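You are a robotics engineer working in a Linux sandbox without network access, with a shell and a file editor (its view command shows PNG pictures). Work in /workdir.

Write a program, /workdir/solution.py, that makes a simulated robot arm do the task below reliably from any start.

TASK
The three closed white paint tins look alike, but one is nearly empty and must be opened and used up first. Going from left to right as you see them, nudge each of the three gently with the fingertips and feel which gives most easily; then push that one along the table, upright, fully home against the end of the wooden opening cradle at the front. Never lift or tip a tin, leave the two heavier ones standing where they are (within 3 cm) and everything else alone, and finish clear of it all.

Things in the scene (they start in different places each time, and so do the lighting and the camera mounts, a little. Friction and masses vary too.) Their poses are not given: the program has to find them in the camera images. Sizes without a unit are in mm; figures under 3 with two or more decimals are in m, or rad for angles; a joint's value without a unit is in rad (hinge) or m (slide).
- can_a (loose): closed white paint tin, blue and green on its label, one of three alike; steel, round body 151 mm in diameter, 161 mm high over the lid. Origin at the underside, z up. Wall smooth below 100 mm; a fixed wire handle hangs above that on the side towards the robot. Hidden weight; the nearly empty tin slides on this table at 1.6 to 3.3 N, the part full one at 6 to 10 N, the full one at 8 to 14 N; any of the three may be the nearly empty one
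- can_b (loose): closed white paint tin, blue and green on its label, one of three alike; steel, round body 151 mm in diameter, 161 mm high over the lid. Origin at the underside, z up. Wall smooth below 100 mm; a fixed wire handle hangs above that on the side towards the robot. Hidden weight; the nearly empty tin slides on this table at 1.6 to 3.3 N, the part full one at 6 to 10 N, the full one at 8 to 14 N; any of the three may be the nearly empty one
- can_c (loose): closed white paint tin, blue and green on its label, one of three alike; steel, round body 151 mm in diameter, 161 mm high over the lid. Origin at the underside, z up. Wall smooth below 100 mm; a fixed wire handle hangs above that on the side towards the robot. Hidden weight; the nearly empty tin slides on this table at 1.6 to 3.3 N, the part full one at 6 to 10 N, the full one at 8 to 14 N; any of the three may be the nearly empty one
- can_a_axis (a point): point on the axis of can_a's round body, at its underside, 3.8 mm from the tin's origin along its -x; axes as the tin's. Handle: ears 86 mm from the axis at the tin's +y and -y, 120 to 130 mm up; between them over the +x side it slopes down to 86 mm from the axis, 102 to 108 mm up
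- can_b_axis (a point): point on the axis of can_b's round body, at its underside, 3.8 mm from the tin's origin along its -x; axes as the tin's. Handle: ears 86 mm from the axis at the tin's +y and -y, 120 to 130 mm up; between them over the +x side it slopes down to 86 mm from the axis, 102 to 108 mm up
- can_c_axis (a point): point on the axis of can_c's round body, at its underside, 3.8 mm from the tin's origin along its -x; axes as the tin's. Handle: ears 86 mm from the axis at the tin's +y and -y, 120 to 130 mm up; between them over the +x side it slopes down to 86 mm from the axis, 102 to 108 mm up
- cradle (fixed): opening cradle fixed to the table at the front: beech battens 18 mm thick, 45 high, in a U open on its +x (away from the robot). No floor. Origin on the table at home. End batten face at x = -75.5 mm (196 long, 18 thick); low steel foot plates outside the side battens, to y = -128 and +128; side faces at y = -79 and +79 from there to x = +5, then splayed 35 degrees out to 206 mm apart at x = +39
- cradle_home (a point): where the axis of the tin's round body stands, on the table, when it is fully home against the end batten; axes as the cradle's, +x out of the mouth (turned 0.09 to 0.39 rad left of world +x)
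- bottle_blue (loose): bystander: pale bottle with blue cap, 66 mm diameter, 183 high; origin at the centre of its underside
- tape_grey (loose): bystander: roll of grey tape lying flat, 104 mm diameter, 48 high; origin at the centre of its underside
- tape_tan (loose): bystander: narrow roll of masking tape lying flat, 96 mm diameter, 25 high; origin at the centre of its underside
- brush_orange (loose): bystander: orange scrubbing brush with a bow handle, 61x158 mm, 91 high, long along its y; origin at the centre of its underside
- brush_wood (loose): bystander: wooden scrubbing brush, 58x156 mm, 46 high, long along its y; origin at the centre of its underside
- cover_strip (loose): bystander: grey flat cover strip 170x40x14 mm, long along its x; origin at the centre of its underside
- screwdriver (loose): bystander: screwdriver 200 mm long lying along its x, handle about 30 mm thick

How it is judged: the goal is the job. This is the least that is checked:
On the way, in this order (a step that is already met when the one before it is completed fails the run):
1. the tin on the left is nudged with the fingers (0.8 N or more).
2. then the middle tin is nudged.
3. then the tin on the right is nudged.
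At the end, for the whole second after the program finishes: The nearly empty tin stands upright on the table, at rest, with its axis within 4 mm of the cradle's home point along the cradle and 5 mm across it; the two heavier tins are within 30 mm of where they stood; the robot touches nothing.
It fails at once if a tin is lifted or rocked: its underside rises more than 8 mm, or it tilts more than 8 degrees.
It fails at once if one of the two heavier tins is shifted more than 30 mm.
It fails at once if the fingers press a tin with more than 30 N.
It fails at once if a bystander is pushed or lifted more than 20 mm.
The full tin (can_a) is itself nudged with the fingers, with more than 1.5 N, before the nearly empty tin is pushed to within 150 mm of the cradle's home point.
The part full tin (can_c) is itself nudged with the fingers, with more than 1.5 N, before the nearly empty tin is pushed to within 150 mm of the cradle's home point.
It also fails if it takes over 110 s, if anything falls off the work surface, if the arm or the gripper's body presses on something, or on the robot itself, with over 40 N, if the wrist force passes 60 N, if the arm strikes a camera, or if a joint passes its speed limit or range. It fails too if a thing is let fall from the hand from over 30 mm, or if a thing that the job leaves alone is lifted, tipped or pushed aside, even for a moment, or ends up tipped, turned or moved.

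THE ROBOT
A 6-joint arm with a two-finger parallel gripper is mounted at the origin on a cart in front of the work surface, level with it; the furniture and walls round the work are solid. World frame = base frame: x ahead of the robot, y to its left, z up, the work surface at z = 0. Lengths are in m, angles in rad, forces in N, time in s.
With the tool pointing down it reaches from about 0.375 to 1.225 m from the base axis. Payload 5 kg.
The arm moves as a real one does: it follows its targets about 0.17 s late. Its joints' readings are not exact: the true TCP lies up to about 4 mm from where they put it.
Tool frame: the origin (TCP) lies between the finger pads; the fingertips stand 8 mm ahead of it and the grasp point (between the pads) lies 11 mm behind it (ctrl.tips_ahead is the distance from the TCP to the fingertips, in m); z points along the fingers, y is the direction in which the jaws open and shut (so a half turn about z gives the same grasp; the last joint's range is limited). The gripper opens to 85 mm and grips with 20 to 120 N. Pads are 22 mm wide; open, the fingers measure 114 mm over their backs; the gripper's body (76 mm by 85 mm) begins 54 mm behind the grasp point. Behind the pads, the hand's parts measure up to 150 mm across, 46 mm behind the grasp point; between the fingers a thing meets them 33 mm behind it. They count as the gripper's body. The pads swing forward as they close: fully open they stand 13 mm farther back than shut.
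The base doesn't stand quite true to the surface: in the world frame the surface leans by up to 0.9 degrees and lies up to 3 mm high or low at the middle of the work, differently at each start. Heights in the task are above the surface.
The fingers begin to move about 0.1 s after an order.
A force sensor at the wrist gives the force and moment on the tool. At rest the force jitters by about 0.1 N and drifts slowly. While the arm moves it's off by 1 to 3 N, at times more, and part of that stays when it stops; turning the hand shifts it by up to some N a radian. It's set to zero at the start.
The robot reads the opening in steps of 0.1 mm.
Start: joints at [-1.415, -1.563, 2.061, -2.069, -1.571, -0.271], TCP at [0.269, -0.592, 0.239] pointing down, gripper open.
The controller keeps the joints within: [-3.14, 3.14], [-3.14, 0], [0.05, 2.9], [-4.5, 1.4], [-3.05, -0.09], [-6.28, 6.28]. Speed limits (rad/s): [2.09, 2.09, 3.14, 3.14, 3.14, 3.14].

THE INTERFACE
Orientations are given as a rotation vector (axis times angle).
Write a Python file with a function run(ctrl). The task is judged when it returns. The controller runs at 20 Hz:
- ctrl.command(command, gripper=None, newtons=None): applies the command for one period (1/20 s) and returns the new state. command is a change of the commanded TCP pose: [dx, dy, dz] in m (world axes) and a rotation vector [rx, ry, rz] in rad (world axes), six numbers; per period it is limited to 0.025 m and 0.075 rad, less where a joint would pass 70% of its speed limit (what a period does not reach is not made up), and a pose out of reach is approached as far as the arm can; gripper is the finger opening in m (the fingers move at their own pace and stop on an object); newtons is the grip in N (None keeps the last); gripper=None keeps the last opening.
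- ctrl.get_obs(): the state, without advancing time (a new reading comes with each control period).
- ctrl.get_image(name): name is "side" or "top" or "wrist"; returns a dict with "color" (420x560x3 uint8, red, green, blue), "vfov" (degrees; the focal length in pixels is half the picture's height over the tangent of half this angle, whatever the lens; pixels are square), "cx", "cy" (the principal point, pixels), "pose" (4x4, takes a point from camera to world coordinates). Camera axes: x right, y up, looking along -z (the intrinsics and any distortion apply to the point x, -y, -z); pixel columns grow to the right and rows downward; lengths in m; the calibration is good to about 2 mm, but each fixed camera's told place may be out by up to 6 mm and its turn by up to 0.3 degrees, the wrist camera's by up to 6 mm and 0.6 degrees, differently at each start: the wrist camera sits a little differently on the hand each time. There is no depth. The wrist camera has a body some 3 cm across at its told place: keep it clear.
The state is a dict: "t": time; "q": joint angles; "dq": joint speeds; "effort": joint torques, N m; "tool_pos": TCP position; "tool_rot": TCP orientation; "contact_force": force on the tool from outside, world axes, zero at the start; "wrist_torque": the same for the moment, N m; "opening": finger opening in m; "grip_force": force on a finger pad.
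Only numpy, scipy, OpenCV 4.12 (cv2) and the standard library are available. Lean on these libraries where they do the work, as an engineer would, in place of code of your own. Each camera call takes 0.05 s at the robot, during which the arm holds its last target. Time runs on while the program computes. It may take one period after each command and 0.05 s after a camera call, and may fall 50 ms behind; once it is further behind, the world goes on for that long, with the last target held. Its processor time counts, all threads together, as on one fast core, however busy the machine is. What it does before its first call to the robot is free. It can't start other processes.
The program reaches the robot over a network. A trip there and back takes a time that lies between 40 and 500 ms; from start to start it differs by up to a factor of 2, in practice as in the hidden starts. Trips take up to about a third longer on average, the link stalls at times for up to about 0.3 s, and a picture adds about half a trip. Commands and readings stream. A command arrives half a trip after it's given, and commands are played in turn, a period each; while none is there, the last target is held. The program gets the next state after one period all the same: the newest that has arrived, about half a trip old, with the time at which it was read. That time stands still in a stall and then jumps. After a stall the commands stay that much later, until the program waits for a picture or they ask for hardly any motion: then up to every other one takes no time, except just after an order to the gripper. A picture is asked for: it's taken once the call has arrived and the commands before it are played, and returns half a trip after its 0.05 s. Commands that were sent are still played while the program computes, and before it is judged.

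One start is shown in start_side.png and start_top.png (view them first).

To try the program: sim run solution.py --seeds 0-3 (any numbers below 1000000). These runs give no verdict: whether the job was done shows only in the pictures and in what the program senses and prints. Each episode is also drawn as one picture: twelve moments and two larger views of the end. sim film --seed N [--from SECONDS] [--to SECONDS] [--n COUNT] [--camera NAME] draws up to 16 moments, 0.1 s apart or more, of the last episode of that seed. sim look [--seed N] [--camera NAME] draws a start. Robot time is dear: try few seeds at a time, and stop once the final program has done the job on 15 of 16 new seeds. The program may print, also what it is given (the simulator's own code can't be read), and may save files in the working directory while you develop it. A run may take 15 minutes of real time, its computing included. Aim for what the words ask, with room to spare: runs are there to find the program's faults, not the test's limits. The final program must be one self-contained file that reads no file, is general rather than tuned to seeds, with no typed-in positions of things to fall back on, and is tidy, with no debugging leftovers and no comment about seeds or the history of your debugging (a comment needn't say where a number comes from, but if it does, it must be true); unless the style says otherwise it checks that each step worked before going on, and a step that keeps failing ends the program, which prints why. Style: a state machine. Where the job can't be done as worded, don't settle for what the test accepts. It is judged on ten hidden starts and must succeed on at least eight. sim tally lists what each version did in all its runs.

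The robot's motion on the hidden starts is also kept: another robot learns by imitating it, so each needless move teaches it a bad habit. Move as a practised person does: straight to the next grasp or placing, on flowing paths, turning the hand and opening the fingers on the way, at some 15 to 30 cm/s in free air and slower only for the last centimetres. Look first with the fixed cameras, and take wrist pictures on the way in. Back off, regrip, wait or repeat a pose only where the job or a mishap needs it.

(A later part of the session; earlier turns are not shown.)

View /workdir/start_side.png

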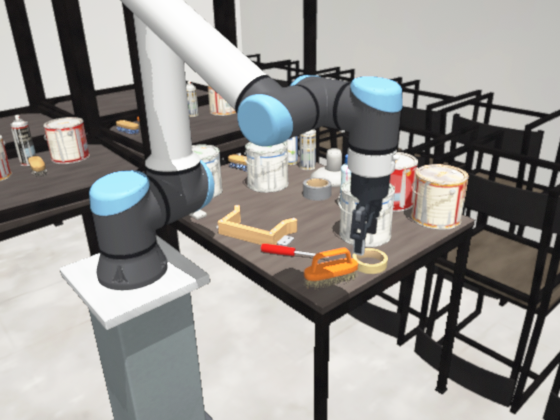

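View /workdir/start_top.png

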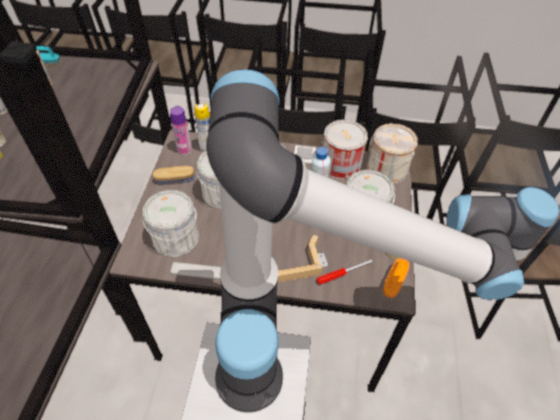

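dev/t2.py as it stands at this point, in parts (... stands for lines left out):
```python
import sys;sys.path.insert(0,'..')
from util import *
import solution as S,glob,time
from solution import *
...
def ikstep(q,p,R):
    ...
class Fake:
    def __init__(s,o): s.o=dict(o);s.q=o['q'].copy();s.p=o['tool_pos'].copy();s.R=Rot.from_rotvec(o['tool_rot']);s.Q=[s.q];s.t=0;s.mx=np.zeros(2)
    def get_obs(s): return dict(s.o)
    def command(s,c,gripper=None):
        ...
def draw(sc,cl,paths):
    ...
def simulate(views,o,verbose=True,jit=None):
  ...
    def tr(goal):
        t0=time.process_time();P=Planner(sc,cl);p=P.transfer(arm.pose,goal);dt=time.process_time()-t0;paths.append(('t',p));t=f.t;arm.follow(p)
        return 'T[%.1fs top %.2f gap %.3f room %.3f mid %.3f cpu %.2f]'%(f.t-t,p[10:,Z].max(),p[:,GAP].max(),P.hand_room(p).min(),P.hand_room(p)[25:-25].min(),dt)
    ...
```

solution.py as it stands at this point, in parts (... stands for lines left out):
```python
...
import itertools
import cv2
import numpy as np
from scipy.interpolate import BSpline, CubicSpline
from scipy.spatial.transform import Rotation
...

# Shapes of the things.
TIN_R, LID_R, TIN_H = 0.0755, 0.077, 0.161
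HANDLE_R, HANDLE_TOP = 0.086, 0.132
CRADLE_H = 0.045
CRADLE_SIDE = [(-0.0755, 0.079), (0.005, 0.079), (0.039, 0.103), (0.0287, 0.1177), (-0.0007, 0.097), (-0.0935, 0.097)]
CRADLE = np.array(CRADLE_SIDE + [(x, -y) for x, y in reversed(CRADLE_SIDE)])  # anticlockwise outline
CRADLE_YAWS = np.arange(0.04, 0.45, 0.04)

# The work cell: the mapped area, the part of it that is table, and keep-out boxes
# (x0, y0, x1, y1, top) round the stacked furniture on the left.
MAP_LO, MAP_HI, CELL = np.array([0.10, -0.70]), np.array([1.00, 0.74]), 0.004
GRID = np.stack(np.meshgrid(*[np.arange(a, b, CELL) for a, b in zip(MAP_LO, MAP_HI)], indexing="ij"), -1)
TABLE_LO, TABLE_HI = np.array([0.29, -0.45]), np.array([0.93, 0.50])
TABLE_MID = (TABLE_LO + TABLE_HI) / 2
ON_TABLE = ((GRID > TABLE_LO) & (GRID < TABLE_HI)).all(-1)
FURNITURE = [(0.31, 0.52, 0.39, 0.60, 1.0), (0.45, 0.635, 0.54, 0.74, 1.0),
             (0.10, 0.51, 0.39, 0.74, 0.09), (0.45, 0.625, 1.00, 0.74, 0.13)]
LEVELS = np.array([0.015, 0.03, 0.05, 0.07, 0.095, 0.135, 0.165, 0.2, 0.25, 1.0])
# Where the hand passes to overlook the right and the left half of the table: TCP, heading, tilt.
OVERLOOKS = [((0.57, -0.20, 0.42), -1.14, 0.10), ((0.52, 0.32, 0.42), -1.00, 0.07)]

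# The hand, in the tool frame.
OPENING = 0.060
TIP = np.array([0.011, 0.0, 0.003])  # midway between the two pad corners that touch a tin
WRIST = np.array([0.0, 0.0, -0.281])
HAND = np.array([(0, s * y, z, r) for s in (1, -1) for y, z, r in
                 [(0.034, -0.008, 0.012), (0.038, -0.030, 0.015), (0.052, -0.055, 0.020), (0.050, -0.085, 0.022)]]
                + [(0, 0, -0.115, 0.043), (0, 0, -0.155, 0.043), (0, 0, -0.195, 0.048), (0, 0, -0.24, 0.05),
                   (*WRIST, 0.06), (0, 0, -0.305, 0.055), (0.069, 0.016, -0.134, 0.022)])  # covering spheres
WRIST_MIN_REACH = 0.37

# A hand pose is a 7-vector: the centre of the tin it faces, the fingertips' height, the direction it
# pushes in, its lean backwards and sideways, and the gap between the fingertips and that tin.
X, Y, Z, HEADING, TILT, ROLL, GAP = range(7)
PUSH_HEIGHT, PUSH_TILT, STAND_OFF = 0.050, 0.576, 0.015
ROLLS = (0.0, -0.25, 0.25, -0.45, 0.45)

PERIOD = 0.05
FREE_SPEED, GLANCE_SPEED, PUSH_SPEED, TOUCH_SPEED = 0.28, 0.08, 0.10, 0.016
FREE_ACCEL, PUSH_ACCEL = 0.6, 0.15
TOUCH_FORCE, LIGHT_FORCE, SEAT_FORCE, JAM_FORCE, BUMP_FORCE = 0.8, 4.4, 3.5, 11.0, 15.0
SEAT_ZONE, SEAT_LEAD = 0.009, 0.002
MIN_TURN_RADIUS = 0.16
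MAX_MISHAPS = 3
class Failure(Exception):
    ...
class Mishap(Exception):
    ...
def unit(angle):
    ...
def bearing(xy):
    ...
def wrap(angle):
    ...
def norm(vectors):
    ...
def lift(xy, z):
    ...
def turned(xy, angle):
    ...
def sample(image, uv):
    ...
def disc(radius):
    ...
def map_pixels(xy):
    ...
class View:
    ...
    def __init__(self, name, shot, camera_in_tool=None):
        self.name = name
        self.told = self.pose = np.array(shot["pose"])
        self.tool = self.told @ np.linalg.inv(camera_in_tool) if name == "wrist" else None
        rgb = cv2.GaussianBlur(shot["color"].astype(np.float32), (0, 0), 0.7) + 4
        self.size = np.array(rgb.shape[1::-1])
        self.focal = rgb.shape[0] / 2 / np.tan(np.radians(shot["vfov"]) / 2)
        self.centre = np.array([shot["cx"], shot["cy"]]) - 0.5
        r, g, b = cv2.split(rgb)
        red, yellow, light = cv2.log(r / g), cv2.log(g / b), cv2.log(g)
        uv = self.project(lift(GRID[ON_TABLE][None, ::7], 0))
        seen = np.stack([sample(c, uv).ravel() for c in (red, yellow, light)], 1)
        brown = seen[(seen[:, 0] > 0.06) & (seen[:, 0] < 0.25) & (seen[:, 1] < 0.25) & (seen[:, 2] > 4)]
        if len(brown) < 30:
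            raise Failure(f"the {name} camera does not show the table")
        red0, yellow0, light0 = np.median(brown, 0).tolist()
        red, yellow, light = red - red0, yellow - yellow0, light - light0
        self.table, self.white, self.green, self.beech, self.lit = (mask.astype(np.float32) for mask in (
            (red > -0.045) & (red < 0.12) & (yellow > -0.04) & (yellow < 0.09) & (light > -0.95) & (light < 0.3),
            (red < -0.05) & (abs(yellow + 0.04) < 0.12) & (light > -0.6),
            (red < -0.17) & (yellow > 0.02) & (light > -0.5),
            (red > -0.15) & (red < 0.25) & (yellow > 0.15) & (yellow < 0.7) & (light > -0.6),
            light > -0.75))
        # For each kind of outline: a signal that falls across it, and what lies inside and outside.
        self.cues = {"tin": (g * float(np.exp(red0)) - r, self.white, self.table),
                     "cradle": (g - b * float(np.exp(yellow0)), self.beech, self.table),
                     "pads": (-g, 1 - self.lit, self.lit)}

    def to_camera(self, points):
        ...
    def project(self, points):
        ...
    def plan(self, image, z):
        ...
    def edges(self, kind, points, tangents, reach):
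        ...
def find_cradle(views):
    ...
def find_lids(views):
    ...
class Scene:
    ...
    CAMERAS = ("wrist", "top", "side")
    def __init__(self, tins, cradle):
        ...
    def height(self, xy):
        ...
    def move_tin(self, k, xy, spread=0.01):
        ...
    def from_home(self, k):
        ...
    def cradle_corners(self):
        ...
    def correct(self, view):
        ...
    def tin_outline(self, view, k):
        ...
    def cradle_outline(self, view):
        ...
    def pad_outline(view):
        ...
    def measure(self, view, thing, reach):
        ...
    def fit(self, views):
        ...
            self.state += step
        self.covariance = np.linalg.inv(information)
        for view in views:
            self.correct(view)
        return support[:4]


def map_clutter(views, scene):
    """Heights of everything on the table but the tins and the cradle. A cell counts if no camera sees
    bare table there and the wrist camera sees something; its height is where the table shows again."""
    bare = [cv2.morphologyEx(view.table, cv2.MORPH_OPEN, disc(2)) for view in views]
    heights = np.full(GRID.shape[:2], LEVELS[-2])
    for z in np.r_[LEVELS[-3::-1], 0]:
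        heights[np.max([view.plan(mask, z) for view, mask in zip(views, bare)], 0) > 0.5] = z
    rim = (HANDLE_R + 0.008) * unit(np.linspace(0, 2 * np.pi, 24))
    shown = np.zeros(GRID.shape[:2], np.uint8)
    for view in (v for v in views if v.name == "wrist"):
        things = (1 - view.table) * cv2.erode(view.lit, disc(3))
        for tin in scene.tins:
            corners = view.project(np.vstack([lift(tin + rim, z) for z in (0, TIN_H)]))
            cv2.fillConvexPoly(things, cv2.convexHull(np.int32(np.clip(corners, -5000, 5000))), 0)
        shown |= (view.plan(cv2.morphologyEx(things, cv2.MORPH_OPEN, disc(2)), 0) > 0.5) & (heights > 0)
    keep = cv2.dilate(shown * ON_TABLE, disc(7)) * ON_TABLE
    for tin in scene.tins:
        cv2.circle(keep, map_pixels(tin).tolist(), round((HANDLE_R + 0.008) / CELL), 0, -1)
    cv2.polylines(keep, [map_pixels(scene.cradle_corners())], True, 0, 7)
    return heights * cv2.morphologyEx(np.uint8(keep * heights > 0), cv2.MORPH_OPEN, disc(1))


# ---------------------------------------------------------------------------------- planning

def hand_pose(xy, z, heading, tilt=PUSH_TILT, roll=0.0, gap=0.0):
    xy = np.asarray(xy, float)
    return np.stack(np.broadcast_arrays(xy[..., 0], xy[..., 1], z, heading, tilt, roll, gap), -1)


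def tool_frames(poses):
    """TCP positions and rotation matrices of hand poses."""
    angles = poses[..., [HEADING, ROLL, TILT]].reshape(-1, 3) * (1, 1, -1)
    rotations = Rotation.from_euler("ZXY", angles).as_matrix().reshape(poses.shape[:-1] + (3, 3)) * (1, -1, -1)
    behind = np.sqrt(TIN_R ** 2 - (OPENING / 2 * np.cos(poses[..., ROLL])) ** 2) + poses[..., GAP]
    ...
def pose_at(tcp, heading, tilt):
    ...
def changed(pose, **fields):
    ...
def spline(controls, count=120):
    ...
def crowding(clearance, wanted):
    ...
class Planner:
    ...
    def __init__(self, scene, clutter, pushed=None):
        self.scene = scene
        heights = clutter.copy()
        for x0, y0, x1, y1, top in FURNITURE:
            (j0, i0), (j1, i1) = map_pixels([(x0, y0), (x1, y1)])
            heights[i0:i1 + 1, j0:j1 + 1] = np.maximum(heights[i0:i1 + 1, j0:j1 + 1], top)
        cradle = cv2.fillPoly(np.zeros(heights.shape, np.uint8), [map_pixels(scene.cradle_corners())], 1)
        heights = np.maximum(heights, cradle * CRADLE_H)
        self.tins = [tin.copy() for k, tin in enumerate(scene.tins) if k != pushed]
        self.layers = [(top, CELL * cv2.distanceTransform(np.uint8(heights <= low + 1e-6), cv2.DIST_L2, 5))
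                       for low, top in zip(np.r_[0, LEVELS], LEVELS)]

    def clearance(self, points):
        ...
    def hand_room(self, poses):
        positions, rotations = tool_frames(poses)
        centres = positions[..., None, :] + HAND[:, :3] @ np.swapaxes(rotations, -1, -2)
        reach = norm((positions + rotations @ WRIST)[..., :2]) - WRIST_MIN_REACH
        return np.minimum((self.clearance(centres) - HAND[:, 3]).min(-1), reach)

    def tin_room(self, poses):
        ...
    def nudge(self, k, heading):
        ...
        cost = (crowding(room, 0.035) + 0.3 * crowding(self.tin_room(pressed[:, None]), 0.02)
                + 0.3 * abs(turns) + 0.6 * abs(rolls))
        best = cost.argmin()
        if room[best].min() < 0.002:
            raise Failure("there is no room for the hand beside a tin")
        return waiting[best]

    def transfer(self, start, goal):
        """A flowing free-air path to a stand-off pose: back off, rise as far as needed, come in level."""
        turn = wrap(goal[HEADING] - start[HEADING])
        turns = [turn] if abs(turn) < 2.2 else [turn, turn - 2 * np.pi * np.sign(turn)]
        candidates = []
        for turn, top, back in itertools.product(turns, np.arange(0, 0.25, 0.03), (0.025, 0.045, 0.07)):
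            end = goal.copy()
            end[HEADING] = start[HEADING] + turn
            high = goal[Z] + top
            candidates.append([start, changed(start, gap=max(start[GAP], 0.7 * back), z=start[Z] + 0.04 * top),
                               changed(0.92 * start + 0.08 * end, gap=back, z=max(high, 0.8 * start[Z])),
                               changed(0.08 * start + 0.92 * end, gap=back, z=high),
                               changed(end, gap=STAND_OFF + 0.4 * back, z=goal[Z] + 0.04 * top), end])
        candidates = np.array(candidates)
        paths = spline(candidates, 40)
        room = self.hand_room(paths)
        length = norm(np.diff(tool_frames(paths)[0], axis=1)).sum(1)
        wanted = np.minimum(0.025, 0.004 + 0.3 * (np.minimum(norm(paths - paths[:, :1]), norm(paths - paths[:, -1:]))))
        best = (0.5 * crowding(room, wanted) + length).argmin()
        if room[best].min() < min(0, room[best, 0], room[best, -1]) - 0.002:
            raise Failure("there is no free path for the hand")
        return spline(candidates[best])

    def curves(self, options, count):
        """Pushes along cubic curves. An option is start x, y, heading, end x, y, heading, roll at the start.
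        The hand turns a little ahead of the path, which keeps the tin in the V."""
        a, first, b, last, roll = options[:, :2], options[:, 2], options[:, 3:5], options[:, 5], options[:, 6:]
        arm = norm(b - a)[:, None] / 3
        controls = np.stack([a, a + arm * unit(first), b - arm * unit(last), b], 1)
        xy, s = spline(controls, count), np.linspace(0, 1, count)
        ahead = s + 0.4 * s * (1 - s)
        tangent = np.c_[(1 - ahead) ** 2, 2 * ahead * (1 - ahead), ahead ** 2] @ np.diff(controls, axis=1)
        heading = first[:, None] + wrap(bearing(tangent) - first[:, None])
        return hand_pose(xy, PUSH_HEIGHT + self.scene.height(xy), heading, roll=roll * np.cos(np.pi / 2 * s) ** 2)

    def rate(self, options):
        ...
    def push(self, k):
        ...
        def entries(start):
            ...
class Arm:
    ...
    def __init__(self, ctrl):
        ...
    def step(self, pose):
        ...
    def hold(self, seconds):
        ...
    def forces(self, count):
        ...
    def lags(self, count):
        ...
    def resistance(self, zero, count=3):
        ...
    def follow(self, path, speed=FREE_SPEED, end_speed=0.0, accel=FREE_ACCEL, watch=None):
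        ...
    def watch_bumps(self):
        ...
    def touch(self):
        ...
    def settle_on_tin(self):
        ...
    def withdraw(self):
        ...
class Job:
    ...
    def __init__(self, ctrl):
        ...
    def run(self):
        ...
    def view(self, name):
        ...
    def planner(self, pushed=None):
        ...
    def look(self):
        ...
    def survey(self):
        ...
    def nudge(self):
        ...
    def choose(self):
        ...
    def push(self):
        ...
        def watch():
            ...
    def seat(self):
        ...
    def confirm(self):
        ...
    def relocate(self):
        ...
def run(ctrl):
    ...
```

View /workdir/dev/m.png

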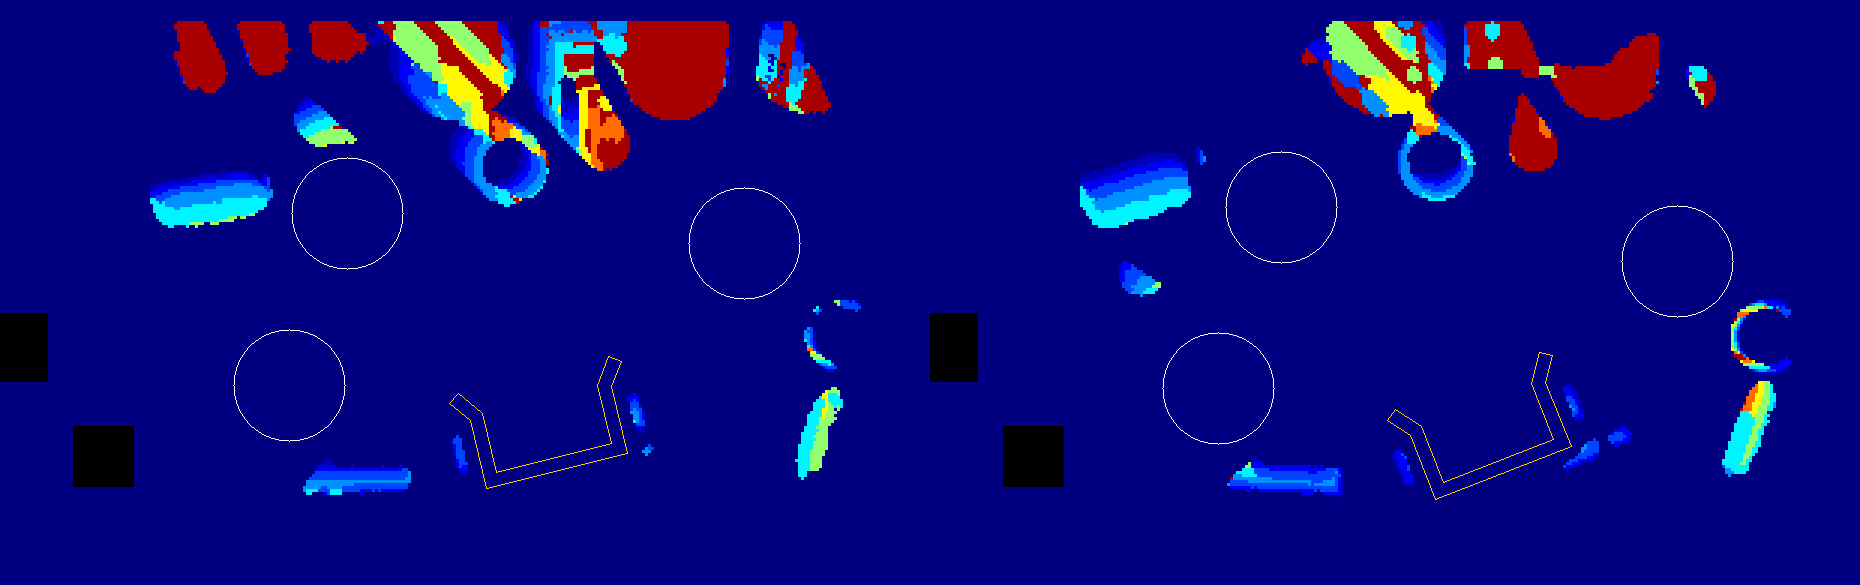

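```bash
cd /workdir; python3 - <<'E'
s=open('solution.py').read()
a=s.index('def map_clutter');b=s.index('# ---------------------------------------------------------------------------------- planning')
s=s[:a]+'''def map_clutter(views, scene):
    """Heights of everything on the table but the tins and the cradle. A cell is taken if the wrist
    camera sees something there and no camera sees bare table."""
    bare = [cv2.morphologyEx(view.table, cv2.MORPH_OPEN, disc(2)) for view in views]
    solid, tall = np.ones((2,) + GRID.shape[:2], np.uint8)
    for z in np.linspace(0, 0.15, 6):
        tall &= np.max([view.plan(mask, z) for view, mask in zip(views, bare)], 0) < 0.5
        solid = tall.copy() if z == 0 else solid
    rim = (HANDLE_R + 0.008) * unit(np.linspace(0, 2 * np.pi, 24))
    shown, behind_tins, orange = np.zeros((3,) + GRID.shape[:2], np.uint8)
    for view in (v for v in views if v.name == "wrist"):
        tins = np.zeros_like(view.table)
        for tin in scene.tins:
            corners = view.project(np.vstack([lift(tin + rim, z) for z in (0, TIN_H)]))
            cv2.fillConvexPoly(tins, cv2.convexHull(np.int32(np.clip(corners, -5000, 5000))), 1)
        things = (1 - view.table) * (1 - tins) * cv2.erode(view.lit, disc(3))
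        shown |= view.plan(cv2.morphologyEx(things, cv2.MORPH_OPEN, disc(2)), 0) > 0.5
        behind_tins |= view.plan(tins, 0) > 0.5
        orange |= view.plan(cv2.morphologyEx(view.orange, cv2.MORPH_OPEN, disc(3)), 0.06) > 0.5
    shown &= solid & ON_TABLE
    taken = (shown | cv2.dilate(shown, disc(7)) & ~behind_tins) & solid & ON_TABLE
    for tin in scene.tins:
        cv2.circle(taken, map_pixels(tin).tolist(), round((HANDLE_R + 0.008) / CELL), 0, -1)
    cv2.polylines(taken, [map_pixels(scene.cradle_corners())], True, 0, 7)
    tall = cv2.dilate(cv2.erode(tall & taken, disc(4)), disc(6))
    return np.max([cv2.morphologyEx(taken, cv2.MORPH_OPEN, disc(1)) * LOW_TOP, orange * ORANGE_TOP, tall * TALL_TOP], 0)


'''+s[b:]
s=s.replace("LEVELS = np.array([0.015, 0.03, 0.05, 0.07, 0.095, 0.135, 0.165, 0.2, 0.25, 1.0])\n","LEVELS = np.array([LOW_TOP, ORANGE_TOP, 0.13, TALL_TOP, 1.0])\n")
s=s.replace("CRADLE_YAWS = np.arange(0.04, 0.45, 0.04)\n","CRADLE_YAWS = np.arange(0.04, 0.45, 0.04)\nLOW_TOP, ORANGE_TOP, TALL_TOP = 0.048, 0.091, 0.24  # flat bystanders, the orange brush, bottles and the like\n")
s=s.replace("self.beech, self.lit = (mask.astype(np.float32) for mask in (","self.beech, self.orange, self.lit = map(np.float32, (")
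s=s.replace("            light > -0.75))","            (red > 0.2) & (yellow > 0.8),\n            light > -0.75))")
s=s.replace("= 0.050, 0.576, 0.015","= 0.066, 0.576, 0.015")
open('solution.py','w').write(s)
E
cd dev; OPENBLAS_NUM_THREADS=1 python3 t2.py
```

View /workdir/dev/m.png

```text
fit 0.10464374100000001 0.033896605000000024 [152 115 104 211] [ 0.4442  0.3126  0.674   0.2341  0.6329 -0.2944] [ 0.4206 -0.0228  0.2413] [ 0.0006 -0.0079 -0.0052]
 nudge 0 [-0.6    0.576  0.   ] room 0.035 cpu 0.00 T[2.0s top 0.41 gap 0.045 room 0.007 mid 0.014 cpu 0.01]
 nudge 1 [-1.3    0.576  0.25 ] room 0.022 cpu 0.00 T[2.3s top 0.23 gap 0.025 room -0.009 mid -0.009 cpu 0.01]
 nudge 2 [-1.3    0.576  0.   ] room 0.066 cpu 0.00 T[3.2s top 0.24 gap 0.069 room -0.007 mid 0.012 cpu 0.01]
  push 0 False h [-1.03 -1.23] roll 0.45 end [ 0.14 -0.  ] R 0.29 tin 0.015 hand 0.017 cpu 0.05 T[3.6s top 0.26 gap 0.069 room -0.007 mid 0.006 cpu 0.01]
  push 0 True h [-2.75 -3.  ] roll 0.0 end [ 0.009 -0.   ] R 0.26 tin 0.009 hand 0.015 cpu 0.00 T[2.3s top 0.21 gap 0.044 room -0.007 mid 0.008 cpu 0.01]
   t 27.1 q [-1.41 -1.84  1.82 -3.09 -2.24 -0.27] [ 0.79 -1.15  2.5  -1.65 -1.57  2.88] dq [0.3  0.31 0.22 0.44 0.15 0.4 ] [0.014  0.0609]
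  push 1 True h [-1.86 -2.8 ] roll 0.0 end [ 0.009 -0.   ] R 0.21 tin 0.010 hand 0.029 cpu 0.04 T[3.1s top 0.23 gap 0.069 room -0.007 mid 0.003 cpu 0.01]
   t 22.6 q [-1.41 -1.81  1.69 -3.08 -2.18 -0.27] [ 0.76 -1.03  2.5  -1.73 -1.57  2.7 ] dq [0.23 0.26 0.16 0.29 0.15 0.27] [0.014  0.0367]
  push 2 False h [1.68 2.18] roll 0.0 end [ 0.12 -0.  ] R 0.58 tin 0.027 hand 0.034 cpu 0.04 T[3.2s top 0.10 gap 0.044 room -0.007 mid 0.027 cpu 0.01]
  push 2 True h [3.53 3.28] roll 0.0 end [ 0.009 -0.   ] R 0.23 tin 0.009 hand 0.025 cpu 0.00 T[2.2s top 0.21 gap 0.044 room -0.007 mid 0.014 cpu 0.01]
   t 26.6 q [-1.41 -1.81  1.74 -3.33 -2.18 -3.57] [ 0.76 -1.07  2.64 -1.47 -0.99  1.79] dq [0.4  0.26 0.22 0.39 0.35 0.57] [0.014  0.0609]
fit 0.13047041099999968 0.04756111200000035 [161 124  93 326] [ 0.4395  0.3139  0.6813  0.2295  0.6093 -0.298 ] [ 0.4138 -0.0327  0.3729] [-0.0009  0.0016  0.0005]
 nudge 0 [-0.6    0.576  0.   ] room 0.038 cpu 0.00 T[2.0s top 0.41 gap 0.045 room 0.007 mid 0.015 cpu 0.01]
Traceback (most recent call last):
  File "/workdir/dev/t2.py", line 66, in <module>
    rows.append(simulate([View('side',D['side']),View('top',D['top'])]+[View('wrist',v['wrist'],CT) for v in D['ims']],o))
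                ~~~~~~~~^^^^^^^^^^^^^^^^^^^^^^^^^^^^^^^^^^^^^^^^^^^^^^^^^^^^^^^^^^^^^^^^^^^^^^^^^^^^^^^^^^^^^^^^^^^^^^^^^
  File "/workdir/dev/t2.py", line 47, in simulate
    t0=time.process_time();P=Planner(sc,cl,k);p=P.nudge(k,arm.pose[HEADING]);dt=time.process_time()-t0;m=tr(p)
                                                                                                         ~~^^^
  File "/workdir/dev/t2.py", line 44, in tr
    t0=time.process_time();P=Planner(sc,cl);p=P.transfer(arm.pose,goal);dt=time.process_time()-t0;paths.append(('t',p));t=f.t;arm.follow(p)
                                              ~~~~~~~~~~^^^^^^^^^^^^^^^
  File "/workdir/dev/../solution.py", line 451, in transfer
    raise Failure("there is no free path for the hand")
solution.Failure: there is no free path for the hand
```

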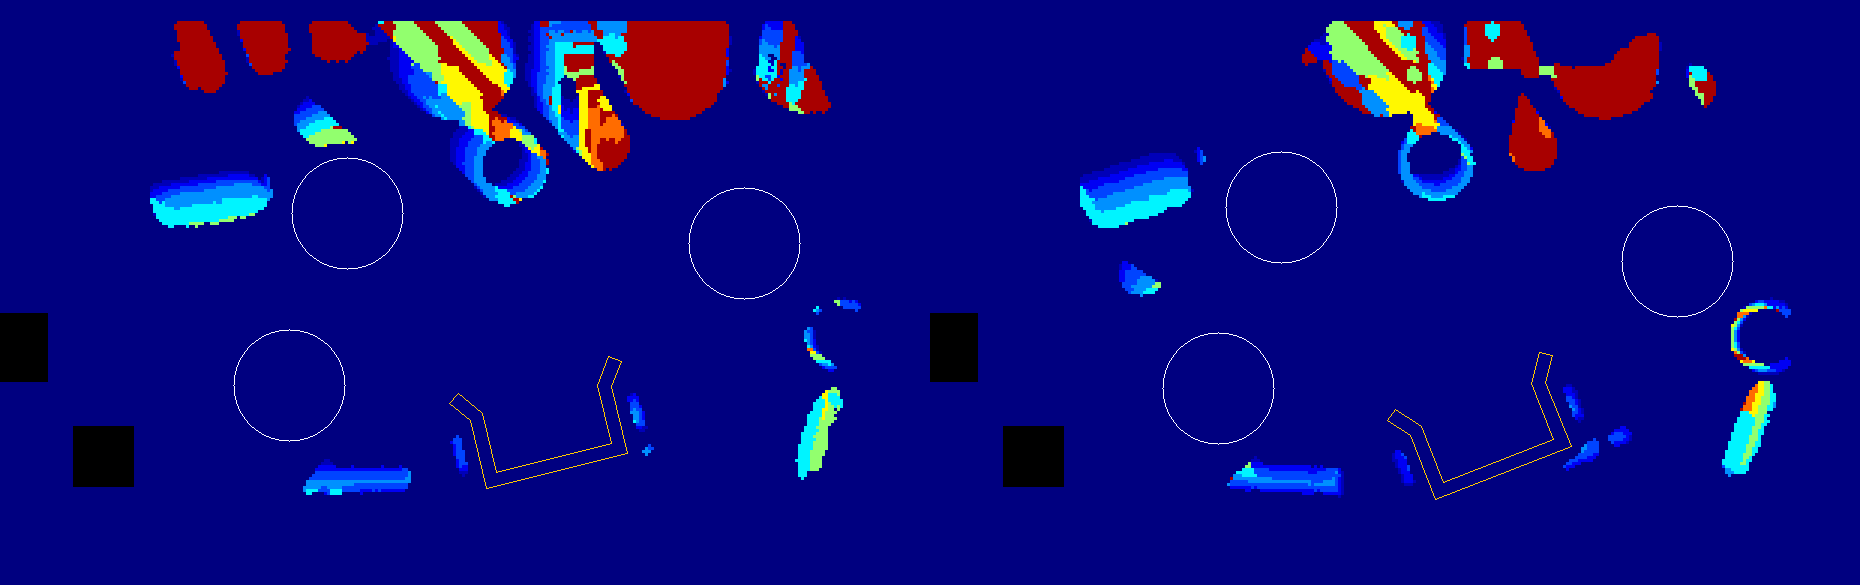

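```bash
cd /workdir; python3 - <<'E'
s=open('solution.py').read()
a=s.index('    def transfer(');b=s.index('    def curves(')
s=s[:a]+'''    def transfer(self, start, goal):
        """A flowing free-air path to a stand-off pose: back off, rise and straighten as far as needed, come in."""
        turn = wrap(goal[HEADING] - start[HEADING])
        turns = [turn] if abs(turn) < 2.2 else [turn, turn - 2 * np.pi * np.sign(turn)]
        turn, rise, back, lean, lead = np.array(list(itertools.product(
            turns, np.arange(0, 0.21, 0.035), (0.03, 0.05, 0.075), (1, 0.55, 0.1), (0.1, 0.3)))).T
        end = np.tile(goal, (len(turn), 1))
        end[:, HEADING] = start[HEADING] + turn
        controls = start + np.c_[0 * lead, 0 * lead, lead / 4, lead + 0.1, 0.9 - lead, 1 - lead / 4, 1 + 0 * lead,
                                 1 + 0 * lead][..., None] * (end - start)[:, None]
        controls[:, 1:7, Z] = np.maximum(controls[:, 1:7, Z], goal[Z] + rise[:, None] * (0.05, 0.7, 1, 1, 0.7, 0.1))
        controls[:, 1:7, GAP] = np.maximum(controls[:, 1:7, GAP], 0.012 + (back[:, None] - 0.012) * (0.4, 1, 1, 1, 1, 0.6))
        controls[:, 2:6, TILT:GAP] *= (1 - (1 - lean[:, None]) * (0.3, 1, 1, 0.3))[..., None]
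        paths = spline(controls, 36)
        tips, rotations = tool_frames(paths)
        length = sum(norm(np.diff(track, axis=1)).sum(1) for track in (tips, tips + rotations @ WRIST)) / 2
        wanted = np.minimum(0.03, 0.003 + 0.25 * np.minimum(norm(tips - tips[:, :1]), norm(tips - tips[:, -1:])))
        room = self.hand_room(paths)
        allowed = np.minimum(room[:, :1], 0) * (norm(tips - tips[:, :1]) < 0.02)  # it may start out touching a tin
        best = (0.6 * crowding(room - allowed, wanted) + length).argmin()
        if (room - allowed)[best].min() < -0.003:
            raise Failure("there is no free path for the hand")
        return spline(controls[best], 160)

'''+s[b:]
open('solution.py','w').write(s)
E
cd dev; sed -i 's/hand_room(p)\[25:-25\]/hand_room(p)[30:-30]/' t2.py; OPENBLAS_NUM_THREADS=1 python3 t2.py
```

```text
fit 0.10448493000000003 0.029570076999999917 [152 115 104 211] [ 0.4442  0.3126  0.674   0.2341  0.6329 -0.2944] [ 0.4206 -0.0228  0.2413] [ 0.0006 -0.0079 -0.0052]
 nudge 0 [-0.6    0.576  0.   ] room 0.035 cpu 0.00 T[2.1s top 0.42 gap 0.050 room 0.007 mid 0.028 cpu 0.02]
 nudge 1 [-1.3    0.576  0.25 ] room 0.022 cpu 0.00 T[2.6s top 0.20 gap 0.050 room -0.007 mid 0.025 cpu 0.02]
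 nudge 2 [-1.3    0.576  0.   ] room 0.066 cpu 0.00 T[3.3s top 0.21 gap 0.075 room -0.007 mid 0.023 cpu 0.02]
  push 0 False h [-1.03 -1.23] roll 0.45 end [ 0.14 -0.  ] R 0.29 tin 0.015 hand 0.017 cpu 0.05 T[3.6s top 0.24 gap 0.050 room -0.007 mid 0.016 cpu 0.02]
  push 0 True h [-2.75 -3.  ] roll 0.0 end [ 0.009 -0.   ] R 0.26 tin 0.009 hand 0.015 cpu 0.01 T[2.3s top 0.10 gap 0.030 room -0.007 mid 0.009 cpu 0.02]
   t 27.6 q [-1.41 -1.81  1.89 -3.09 -2.24 -0.27] [ 0.8  -1.15  2.5  -1.7  -1.57  2.88] dq [0.3  0.33 0.19 0.36 0.3  0.37] [0.014  0.0609]
  push 1 True h [-1.86 -2.8 ] roll 0.0 end [ 0.009 -0.   ] R 0.21 tin 0.010 hand 0.029 cpu 0.04 T[3.2s top 0.24 gap 0.075 room -0.007 mid 0.012 cpu 0.02]
   t 23.1 q [-1.41 -1.81  1.67 -3.08 -2.18 -0.27] [ 0.76 -1.03  2.5  -1.73 -1.57  2.7 ] dq [0.26 0.33 0.15 0.36 0.29 0.27] [0.014  0.0482]
  push 2 False h [1.68 2.18] roll 0.0 end [ 0.12 -0.  ] R 0.58 tin 0.027 hand 0.034 cpu 0.04 T[3.4s top 0.10 gap 0.030 room -0.007 mid 0.018 cpu 0.04]
  push 2 True h [3.53 3.28] roll 0.0 end [ 0.009 -0.   ] R 0.23 tin 0.009 hand 0.025 cpu 0.01 T[2.0s top 0.10 gap 0.030 room -0.007 mid 0.012 cpu 0.02]
   t 27.0 q [-1.41 -1.81  1.75 -3.08 -2.18 -3.57] [ 0.76 -1.07  2.5  -1.7  -1.27  1.82] dq [0.26 0.33 0.19 0.36 0.29 0.48] [0.014  0.0609]
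fit 0.12199238499999998 0.04010270599999988 [161 124  93 326] [ 0.4395  0.3139  0.6813  0.2295  0.6093 -0.298 ] [ 0.4138 -0.0327  0.3729] [-0.0009  0.0016  0.0005]
 nudge 0 [-0.6    0.576  0.   ] room 0.038 cpu 0.00 T[2.1s top 0.42 gap 0.050 room 0.007 mid 0.029 cpu 0.02]
 nudge 1 [-1.2    0.576  0.   ] room 0.030 cpu 0.00 T[2.6s top 0.20 gap 0.050 room -0.007 mid 0.025 cpu 0.02]
 nudge 2 [-1.2    0.576  0.   ] room 0.075 cpu 0.00 T[3.3s top 0.20 gap 0.075 room -0.007 mid 0.019 cpu 0.02]
  push 0 False h [-1.57 -1.67] roll -0.45 end [ 0.1 -0. ] R 0.16 tin 0.013 hand 0.028 cpu 0.04 T[3.7s top 0.24 gap 0.050 room -0.007 mid 0.019 cpu 0.02]
  push 0 True h [-2.77 -2.77] roll 0.0 end [0.009 0.   ] R 1000.00 tin 0.008 hand 0.040 cpu 0.01 T[1.7s top 0.06 gap 0.030 room -0.007 mid 0.014 cpu 0.02]
   t 26.7 q [-1.41 -1.81  1.88 -3.19 -2.15 -0.27] [ 0.77 -1.15  2.51 -1.62 -1.57  2.73] dq [0.28 0.35 0.15 0.44 0.27 0.35] [0.014  0.0609]
  push 1 True h [-2.2  -2.67] roll 0.0 end [0.009 0.   ] R 0.26 tin 0.012 hand 0.036 cpu 0.04 T[3.3s top 0.24 gap 0.075 room -0.007 mid 0.013 cpu 0.02]
   t 23.1 q [-1.41 -1.81  1.52 -3.19 -2.15 -0.27] [ 0.77 -0.97  2.51 -1.61 -1.57  2.6 ] dq [0.27 0.33 0.18 0.36 0.27 0.33] [0.014  0.0434]
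  push 2 False h [1.77 2.07] roll 0.0 end [ 0.14  -0.015] R 0.39 tin 0.024 hand 0.033 cpu 0.04 T[3.3s top 0.10 gap 0.030 room -0.007 mid 0.018 cpu 0.04]
  push 2 True h [3.37 3.41] roll 0.0 end [0.009 0.   ] R 0.26 tin 0.009 hand 0.034 cpu 0.00 T[2.0s top 0.10 gap 0.030 room -0.007 mid 0.018 cpu 0.02]
   t 27.0 q [-1.41 -1.81  1.75 -3.19 -2.15 -3.63] [ 0.77 -1.07  2.51 -1.72 -1.24  1.68] dq [0.27 0.33 0.19 0.36 0.27 0.48] [0.014  0.0609]
fit 0.11949646900000044 0.035389957999999666 [149 128  93 342] [ 0.4357  0.3083  0.6709  0.2173  0.633  -0.3169] [ 0.4157 -0.0159  0.173 ] [-0.0028  0.0066 -0.0035]
 nudge 0 [-0.6    0.576  0.   ] room 0.045 cpu 0.00 T[2.1s top 0.42 gap 0.050 room 0.007 mid 0.031 cpu 0.02]
 nudge 1 [-1.3    0.576  0.   ] room 0.034 cpu 0.00 T[2.6s top 0.20 gap 0.050 room -0.007 mid 0.026 cpu 0.02]
 nudge 2 [-1.3    0.576  0.   ] room 0.077 cpu 0.00 T[3.3s top 0.20 gap 0.075 room -0.007 mid 0.017 cpu 0.02]
  push 0 False h [-1.02 -1.22] roll 0.45 end [ 0.14  -0.015] R 0.30 tin 0.010 hand 0.022 cpu 0.04 T[3.8s top 0.23 gap 0.075 room -0.007 mid 0.026 cpu 0.02]
  push 0 True h [-3.11 -3.07] roll 0.0 end [ 0.009 -0.   ] R 0.26 tin 0.008 hand 0.029 cpu 0.01 T[2.6s top 0.10 gap 0.030 room -0.007 mid 0.015 cpu 0.02]
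   t 28.2 q [-1.41 -1.82  1.86 -3.12 -2.25 -0.27] [ 0.84 -1.14  2.52 -1.7  -1.57  2.93] dq [0.31 0.34 0.17 0.36 0.27 0.35] [0.014  0.0609]
  push 1 True h [-2.21 -2.87] roll 0.0 end [ 0.009 -0.   ] R 0.26 tin 0.011 hand 0.040 cpu 0.04 T[3.2s top 0.24 gap 0.075 room -0.007 mid 0.012 cpu 0.02]
   t 22.9 q [-1.41 -1.81  1.55 -3.1  -2.15 -0.27] [ 0.76 -0.98  2.52 -1.62 -1.57  2.75] dq [0.26 0.34 0.17 0.36 0.26 0.32] [0.014  0.0433]
  push 2 False h [-4.41 -4.11] roll 0.0 end [ 0.12 -0.  ] R 0.43 tin 0.027 hand 0.040 cpu 0.04 T[3.5s top 0.10 gap 0.030 room -0.007 mid 0.018 cpu 0.04]
  push 2 True h [-2.97 -2.97] roll 0.0 end [ 0.009 -0.   ] R 1000.00 tin 0.008 hand 0.028 cpu 0.01 T[1.7s top 0.10 gap 0.030 room -0.007 mid 0.013 cpu 0.02]
   t 26.9 q [-1.41 -1.81  1.64 -3.1  -2.15 -0.27] [ 0.76 -1.01  2.52 -1.67 -1.28  3.62] dq [0.26 0.34 0.17 0.42 0.26 0.36] [0.014  0.0609]
```

View /workdir/dev/m.png

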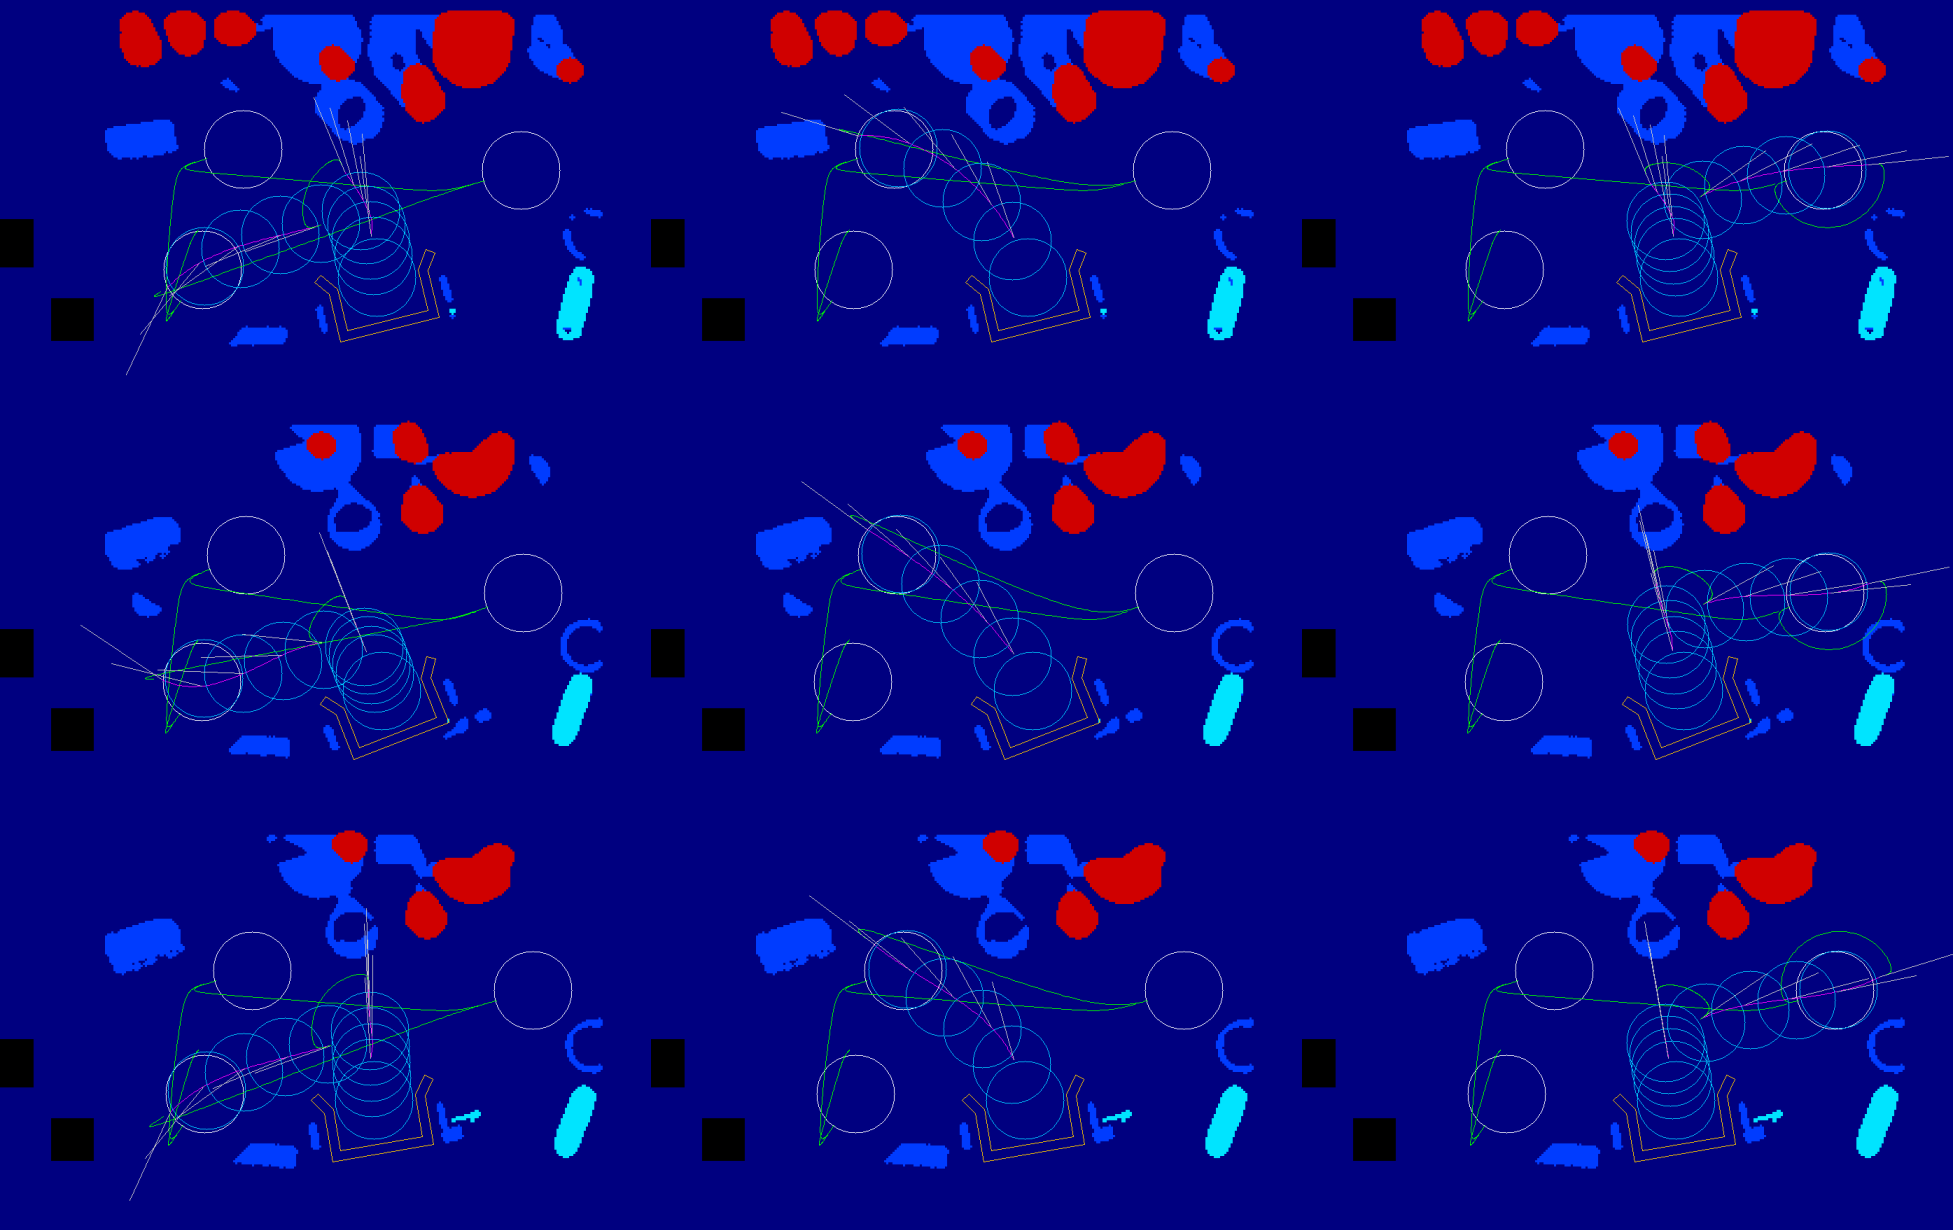

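```bash
cd /workdir; python3 - <<'E'
s=open('solution.py').read()
s=s.replace('''# (x0, y0, x1, y1, top) round the stacked furniture on the left.''','''# (x0, y0, x1, y1, top) round the stacked furniture on the left and the stock along the back edge.''')
s=s.replace('''(0.45, 0.625, 1.00, 0.74, 0.13)]''','''(0.45, 0.625, 1.00, 0.74, 0.13),
             (0.78, -0.47, 1.00, -0.13, TALL_TOP), (0.83, 0.17, 1.00, 0.50, TALL_TOP)]''').replace("FURNITURE = [","KEEP_OUT = [").replace("             (0.10, 0.51","            (0.10, 0.51").replace("             (0.78,","            (0.78,").replace("in FURNITURE","in KEEP_OUT")
s=s.replace('''WRIST_MIN_REACH = 0.37
''','''WRIST_MIN_REACH, WRIST_OFFSET, WRIST_LINK, WRIST_JOINT_R = 0.37, 0.174, 0.12, 0.07
''')
s=s.replace('''        positions, rotations = tool_frames(poses)
        centres = positions[..., None, :] + HAND[:, :3] @ np.swapaxes(rotations, -1, -2)
        reach = norm((positions + rotations @ WRIST)[..., :2]) - WRIST_MIN_REACH
        return np.minimum((self.clearance(centres) - HAND[:, 3]).min(-1), reach)
''','''        """Least clearance of the hand and the wrist joints at each pose."""
        positions, rotations = tool_frames(poses)
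        wrist = positions + rotations @ WRIST
        reach = norm(wrist[..., :2])
        shoulder = bearing(wrist) - np.arcsin(np.minimum(WRIST_OFFSET / reach, 1))
        link = np.cross(lift(unit(shoulder + np.pi / 2), 0), rotations[..., 2])
        joint = wrist + WRIST_LINK * link / norm(link)[..., None]
        centres = positions[..., None, :] + HAND[:, :3] @ np.swapaxes(rotations, -1, -2)
        room = self.clearance(np.concatenate([centres, joint[..., None, :]], -2)) - np.r_[HAND[:, 3], WRIST_JOINT_R]
        return np.minimum(room.min(-1), reach - WRIST_MIN_REACH)
''')
s=s.replace("0.003 + 0.25 * np.min","0.003 + 0.3 * np.min").replace("best = (0.6 * crowding(room - allowed","best = (1.2 * crowding(room - allowed")
open('solution.py','w').write(s)
E
cd dev; sed -i 's/FURNITURE/KEEP_OUT/' t2.py; OPENBLAS_NUM_THREADS=1 python3 t2.py | grep -v '^   t'
cat > hook.py <<'E'


# ---- development logging
import pickle, time
_LOG = {'steps': [], 'shots': [], 'marks': [], 'paths': []}
def _wrap(cls, name, after):
    f = getattr(cls, name)
    def g(self, *a, **k):
        r = f(self, *a, **k); after(self, r, *a); return r
    setattr(cls, name, g)
_wrap(Arm, 'step', lambda s, r, p: _LOG['steps'].append((s.readings[-1], p.copy(), s.position)))
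_wrap(Arm, 'touch', lambda s, r: (_LOG['marks'].append(('touch', len(_LOG['steps']))), print(' touch t %.1f gap %.1f cmd %.1f h %.2f roll %.2f' % (s.readings[-1]['t'], r[1]*1e3, s.pose[GAP]*1e3, s.pose[HEADING], s.pose[ROLL]))))
_wrap(Scene, 'fit', lambda s, r, v: print(' fit', r, (s.state[:9]*1e3).round().tolist()))
_wrap(Planner, 'transfer', lambda s, r, *a: (_LOG['paths'].append(('t', r)), _LOG['marks'].append(('transfer', len(_LOG['steps'])))))
_wrap(Planner, 'push', lambda s, r, *a: (_LOG['paths'].append(('p', r[0].copy())), print(' push', r[1], (r[0][-1, :2]*1e3).round(), 'room tin %.0f hand %.0f' % (1e3*s.tin_room(r[0][None, :60]).min(), 1e3*s.hand_room(r[0]).min()))))
_wrap(Job, 'seat', lambda s, r: (_LOG['marks'].append(('seat', len(_LOG['steps']))), print(' seat', (s.scene.from_home(s.tin)*1e3).round(1))))
_wrap(Job, 'survey', lambda s, r: _LOG.update(clutter=s.clutter, tins=s.scene.tins.copy(), corners=s.scene.cradle_corners()))
class _Ctrl:
    def __init__(s, c): s.c = c; s.command = c.command; s.get_obs = c.get_obs
    def get_image(s, n):
        im = s.c.get_image(n); _LOG['shots'].append((n, im)); return im
_run = run
def run(ctrl):
    try:
        _run(_Ctrl(ctrl))
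    finally:
        k = int(_LOG['shots'][0][1]['color'].sum()) % 100000
        print(' log', k)
        pickle.dump(_LOG, open('/workdir/dev/log_%d.pkl' % k, 'wb'))
E
cat > go.sh <<'E'
cd /workdir; cat solution.py dev/hook.py > dev/logged.py; sim run dev/logged.py --seeds $1
E
```

```bash
cd /workdir; bash dev/go.sh 1
```

```text
fit 0.09011476399999996 0.023753155999999997 [152 115 104 211] [ 0.4442  0.3126  0.674   0.2341  0.6329 -0.2944] [ 0.4206 -0.0228  0.2413] [ 0.0006 -0.0079 -0.0052]
 nudge 0 [-0.6    0.576  0.   ] room 0.035 cpu 0.00 T[2.1s top 0.42 gap 0.050 room 0.007 mid 0.028 cpu 0.02]
 nudge 1 [-1.3    0.576  0.25 ] room 0.022 cpu 0.00 T[2.6s top 0.20 gap 0.050 room -0.007 mid 0.025 cpu 0.02]
 nudge 2 [-1.3    0.576  0.   ] room 0.066 cpu 0.00 T[3.3s top 0.21 gap 0.075 room -0.007 mid 0.023 cpu 0.02]
  push 0 False h [-1.03 -1.23] roll 0.45 end [ 0.14 -0.  ] R 0.29 tin 0.015 hand 0.017 cpu 0.04 T[3.6s top 0.24 gap 0.050 room -0.007 mid 0.016 cpu 0.02]
  push 0 True h [-2.75 -3.  ] roll 0.0 end [ 0.009 -0.   ] R 0.26 tin 0.009 hand 0.015 cpu 0.00 T[2.3s top 0.10 gap 0.030 room -0.007 mid 0.009 cpu 0.02]
  push 1 True h [-1.86 -3.  ] roll 0.0 end [ 0.009 -0.   ] R 0.21 tin 0.012 hand 0.028 cpu 0.04 T[3.3s top 0.20 gap 0.075 room -0.007 mid 0.017 cpu 0.02]
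  push 2 False h [1.68 2.18] roll 0.0 end [ 0.12 -0.  ] R 0.58 tin 0.027 hand 0.034 cpu 0.04 T[3.3s top 0.10 gap 0.050 room -0.007 mid 0.034 cpu 0.05]
  push 2 True h [3.53 3.28] roll 0.0 end [ 0.009 -0.   ] R 0.23 tin 0.009 hand 0.025 cpu 0.01 T[2.3s top 0.07 gap 0.050 room -0.007 mid 0.015 cpu 0.02]
fit 0.12445942999999993 0.03759187200000014 [161 124  93 326] [ 0.4395  0.3139  0.6813  0.2295  0.6093 -0.298 ] [ 0.4138 -0.0327  0.3729] [-0.0009  0.0016  0.0005]
 nudge 0 [-0.6    0.576  0.   ] room 0.038 cpu 0.00 T[2.1s top 0.42 gap 0.050 room 0.007 mid 0.029 cpu 0.02]
 nudge 1 [-1.2    0.576  0.   ] room 0.030 cpu 0.00 T[2.6s top 0.20 gap 0.050 room -0.007 mid 0.025 cpu 0.02]
 nudge 2 [-1.2    0.576  0.   ] room 0.075 cpu 0.00 T[3.3s top 0.20 gap 0.075 room -0.007 mid 0.019 cpu 0.02]
  push 0 False h [-0.89 -1.24] roll 0.45 end [ 0.14  -0.015] R 0.17 tin 0.022 hand 0.020 cpu 0.05 T[3.7s top 0.24 gap 0.075 room -0.007 mid 0.037 cpu 0.02]
  push 0 True h [-2.91 -2.87] roll 0.0 end [0.009 0.   ] R 0.26 tin 0.009 hand 0.034 cpu 0.00 T[2.4s top 0.10 gap 0.030 room -0.007 mid 0.018 cpu 0.02]
  push 1 True h [-1.9  -2.87] roll 0.0 end [0.009 0.   ] R 0.26 tin 0.011 hand 0.017 cpu 0.04 T[3.4s top 0.24 gap 0.050 room -0.007 mid 0.023 cpu 0.02]
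  push 2 False h [1.77 2.07] roll 0.0 end [ 0.14  -0.015] R 0.39 tin 0.024 hand 0.033 cpu 0.04 T[3.3s top 0.10 gap 0.050 room -0.007 mid 0.031 cpu 0.05]
  push 2 True h [3.37 3.41] roll 0.0 end [0.009 0.   ] R 0.26 tin 0.009 hand 0.034 cpu 0.01 T[2.1s top 0.10 gap 0.030 room -0.007 mid 0.018 cpu 0.02]
fit 0.12684944399999942 0.03749710300000064 [149 128  93 342] [ 0.4357  0.3083  0.6709  0.2173  0.633  -0.3169] [ 0.4157 -0.0159  0.173 ] [-0.0028  0.0066 -0.0035]
 nudge 0 [-0.6    0.576  0.   ] room 0.045 cpu 0.00 T[2.1s top 0.42 gap 0.050 room 0.007 mid 0.031 cpu 0.02]
 nudge 1 [-1.3    0.576  0.   ] room 0.034 cpu 0.00 T[2.6s top 0.20 gap 0.050 room -0.007 mid 0.026 cpu 0.02]
 nudge 2 [-1.3    0.576  0.   ] room 0.077 cpu 0.00 T[3.3s top 0.20 gap 0.075 room -0.007 mid 0.017 cpu 0.02]
  push 0 False h [-1.02 -1.22] roll 0.45 end [ 0.14  -0.015] R 0.30 tin 0.010 hand 0.022 cpu 0.04 T[3.8s top 0.23 gap 0.075 room -0.007 mid 0.026 cpu 0.02]
  push 0 True h [-3.11 -3.07] roll 0.0 end [ 0.009 -0.   ] R 0.26 tin 0.008 hand 0.029 cpu 0.01 T[2.6s top 0.10 gap 0.030 room -0.007 mid 0.015 cpu 0.02]
  push 1 True h [-1.91 -3.07] roll 0.0 end [ 0.009 -0.   ] R 0.19 tin 0.011 hand 0.024 cpu 0.04 T[3.4s top 0.24 gap 0.050 room -0.007 mid 0.022 cpu 0.02]
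  push 2 False h [1.87 2.17] roll 0.0 end [ 0.12 -0.  ] R 0.43 tin 0.027 hand 0.038 cpu 0.05 T[3.5s top 0.10 gap 0.050 room -0.007 mid 0.034 cpu 0.04]
  push 2 True h [3.31 3.31] roll 0.0 end [ 0.009 -0.   ] R 1000.00 tin 0.008 hand 0.028 cpu 0.01 T[1.8s top 0.10 gap 0.030 room -0.007 mid 0.018 cpu 0.02]
```

```text
seed 1: ran (29.72 s, 0.11 s of it while the program computed)
  peaks (forces smoothed over 0.04 s; joint_speed as a share of its limit): {'wrist_N': 7.45, 'joint_speed': 0.32}
  printed:
     fit [150 115 121 199] [445.0, 313.0, 674.0, 236.0, 630.0, -295.0, 421.0, -23.0, 241.0]
     touch t 9.4 gap -3.8 cmd -9.6 h -0.60 roll 0.00
     touch t 14.0 gap -7.0 cmd -12.9 h -1.20 roll 0.00
     touch t 19.3 gap -4.9 cmd -10.8 h -1.20 roll 0.00
    Sliding forces, left to right: 1.5, 7.3, 5.1 N.
     push False [553.  25.] room tin 16 hand 15
     touch t 24.5 gap 0.1 cmd -5.6 h -1.03 roll 0.45
     fit [29 15 34 72] [546.0, 27.0, 678.0, 226.0, 630.0, -304.0, 421.0, -22.0, 242.0]
    Stopped: there is no free way for the tin to the cradle.
     log 24823
seed 1 drawn, picture: /workdir/pics/film_6_1.png
1 run
```

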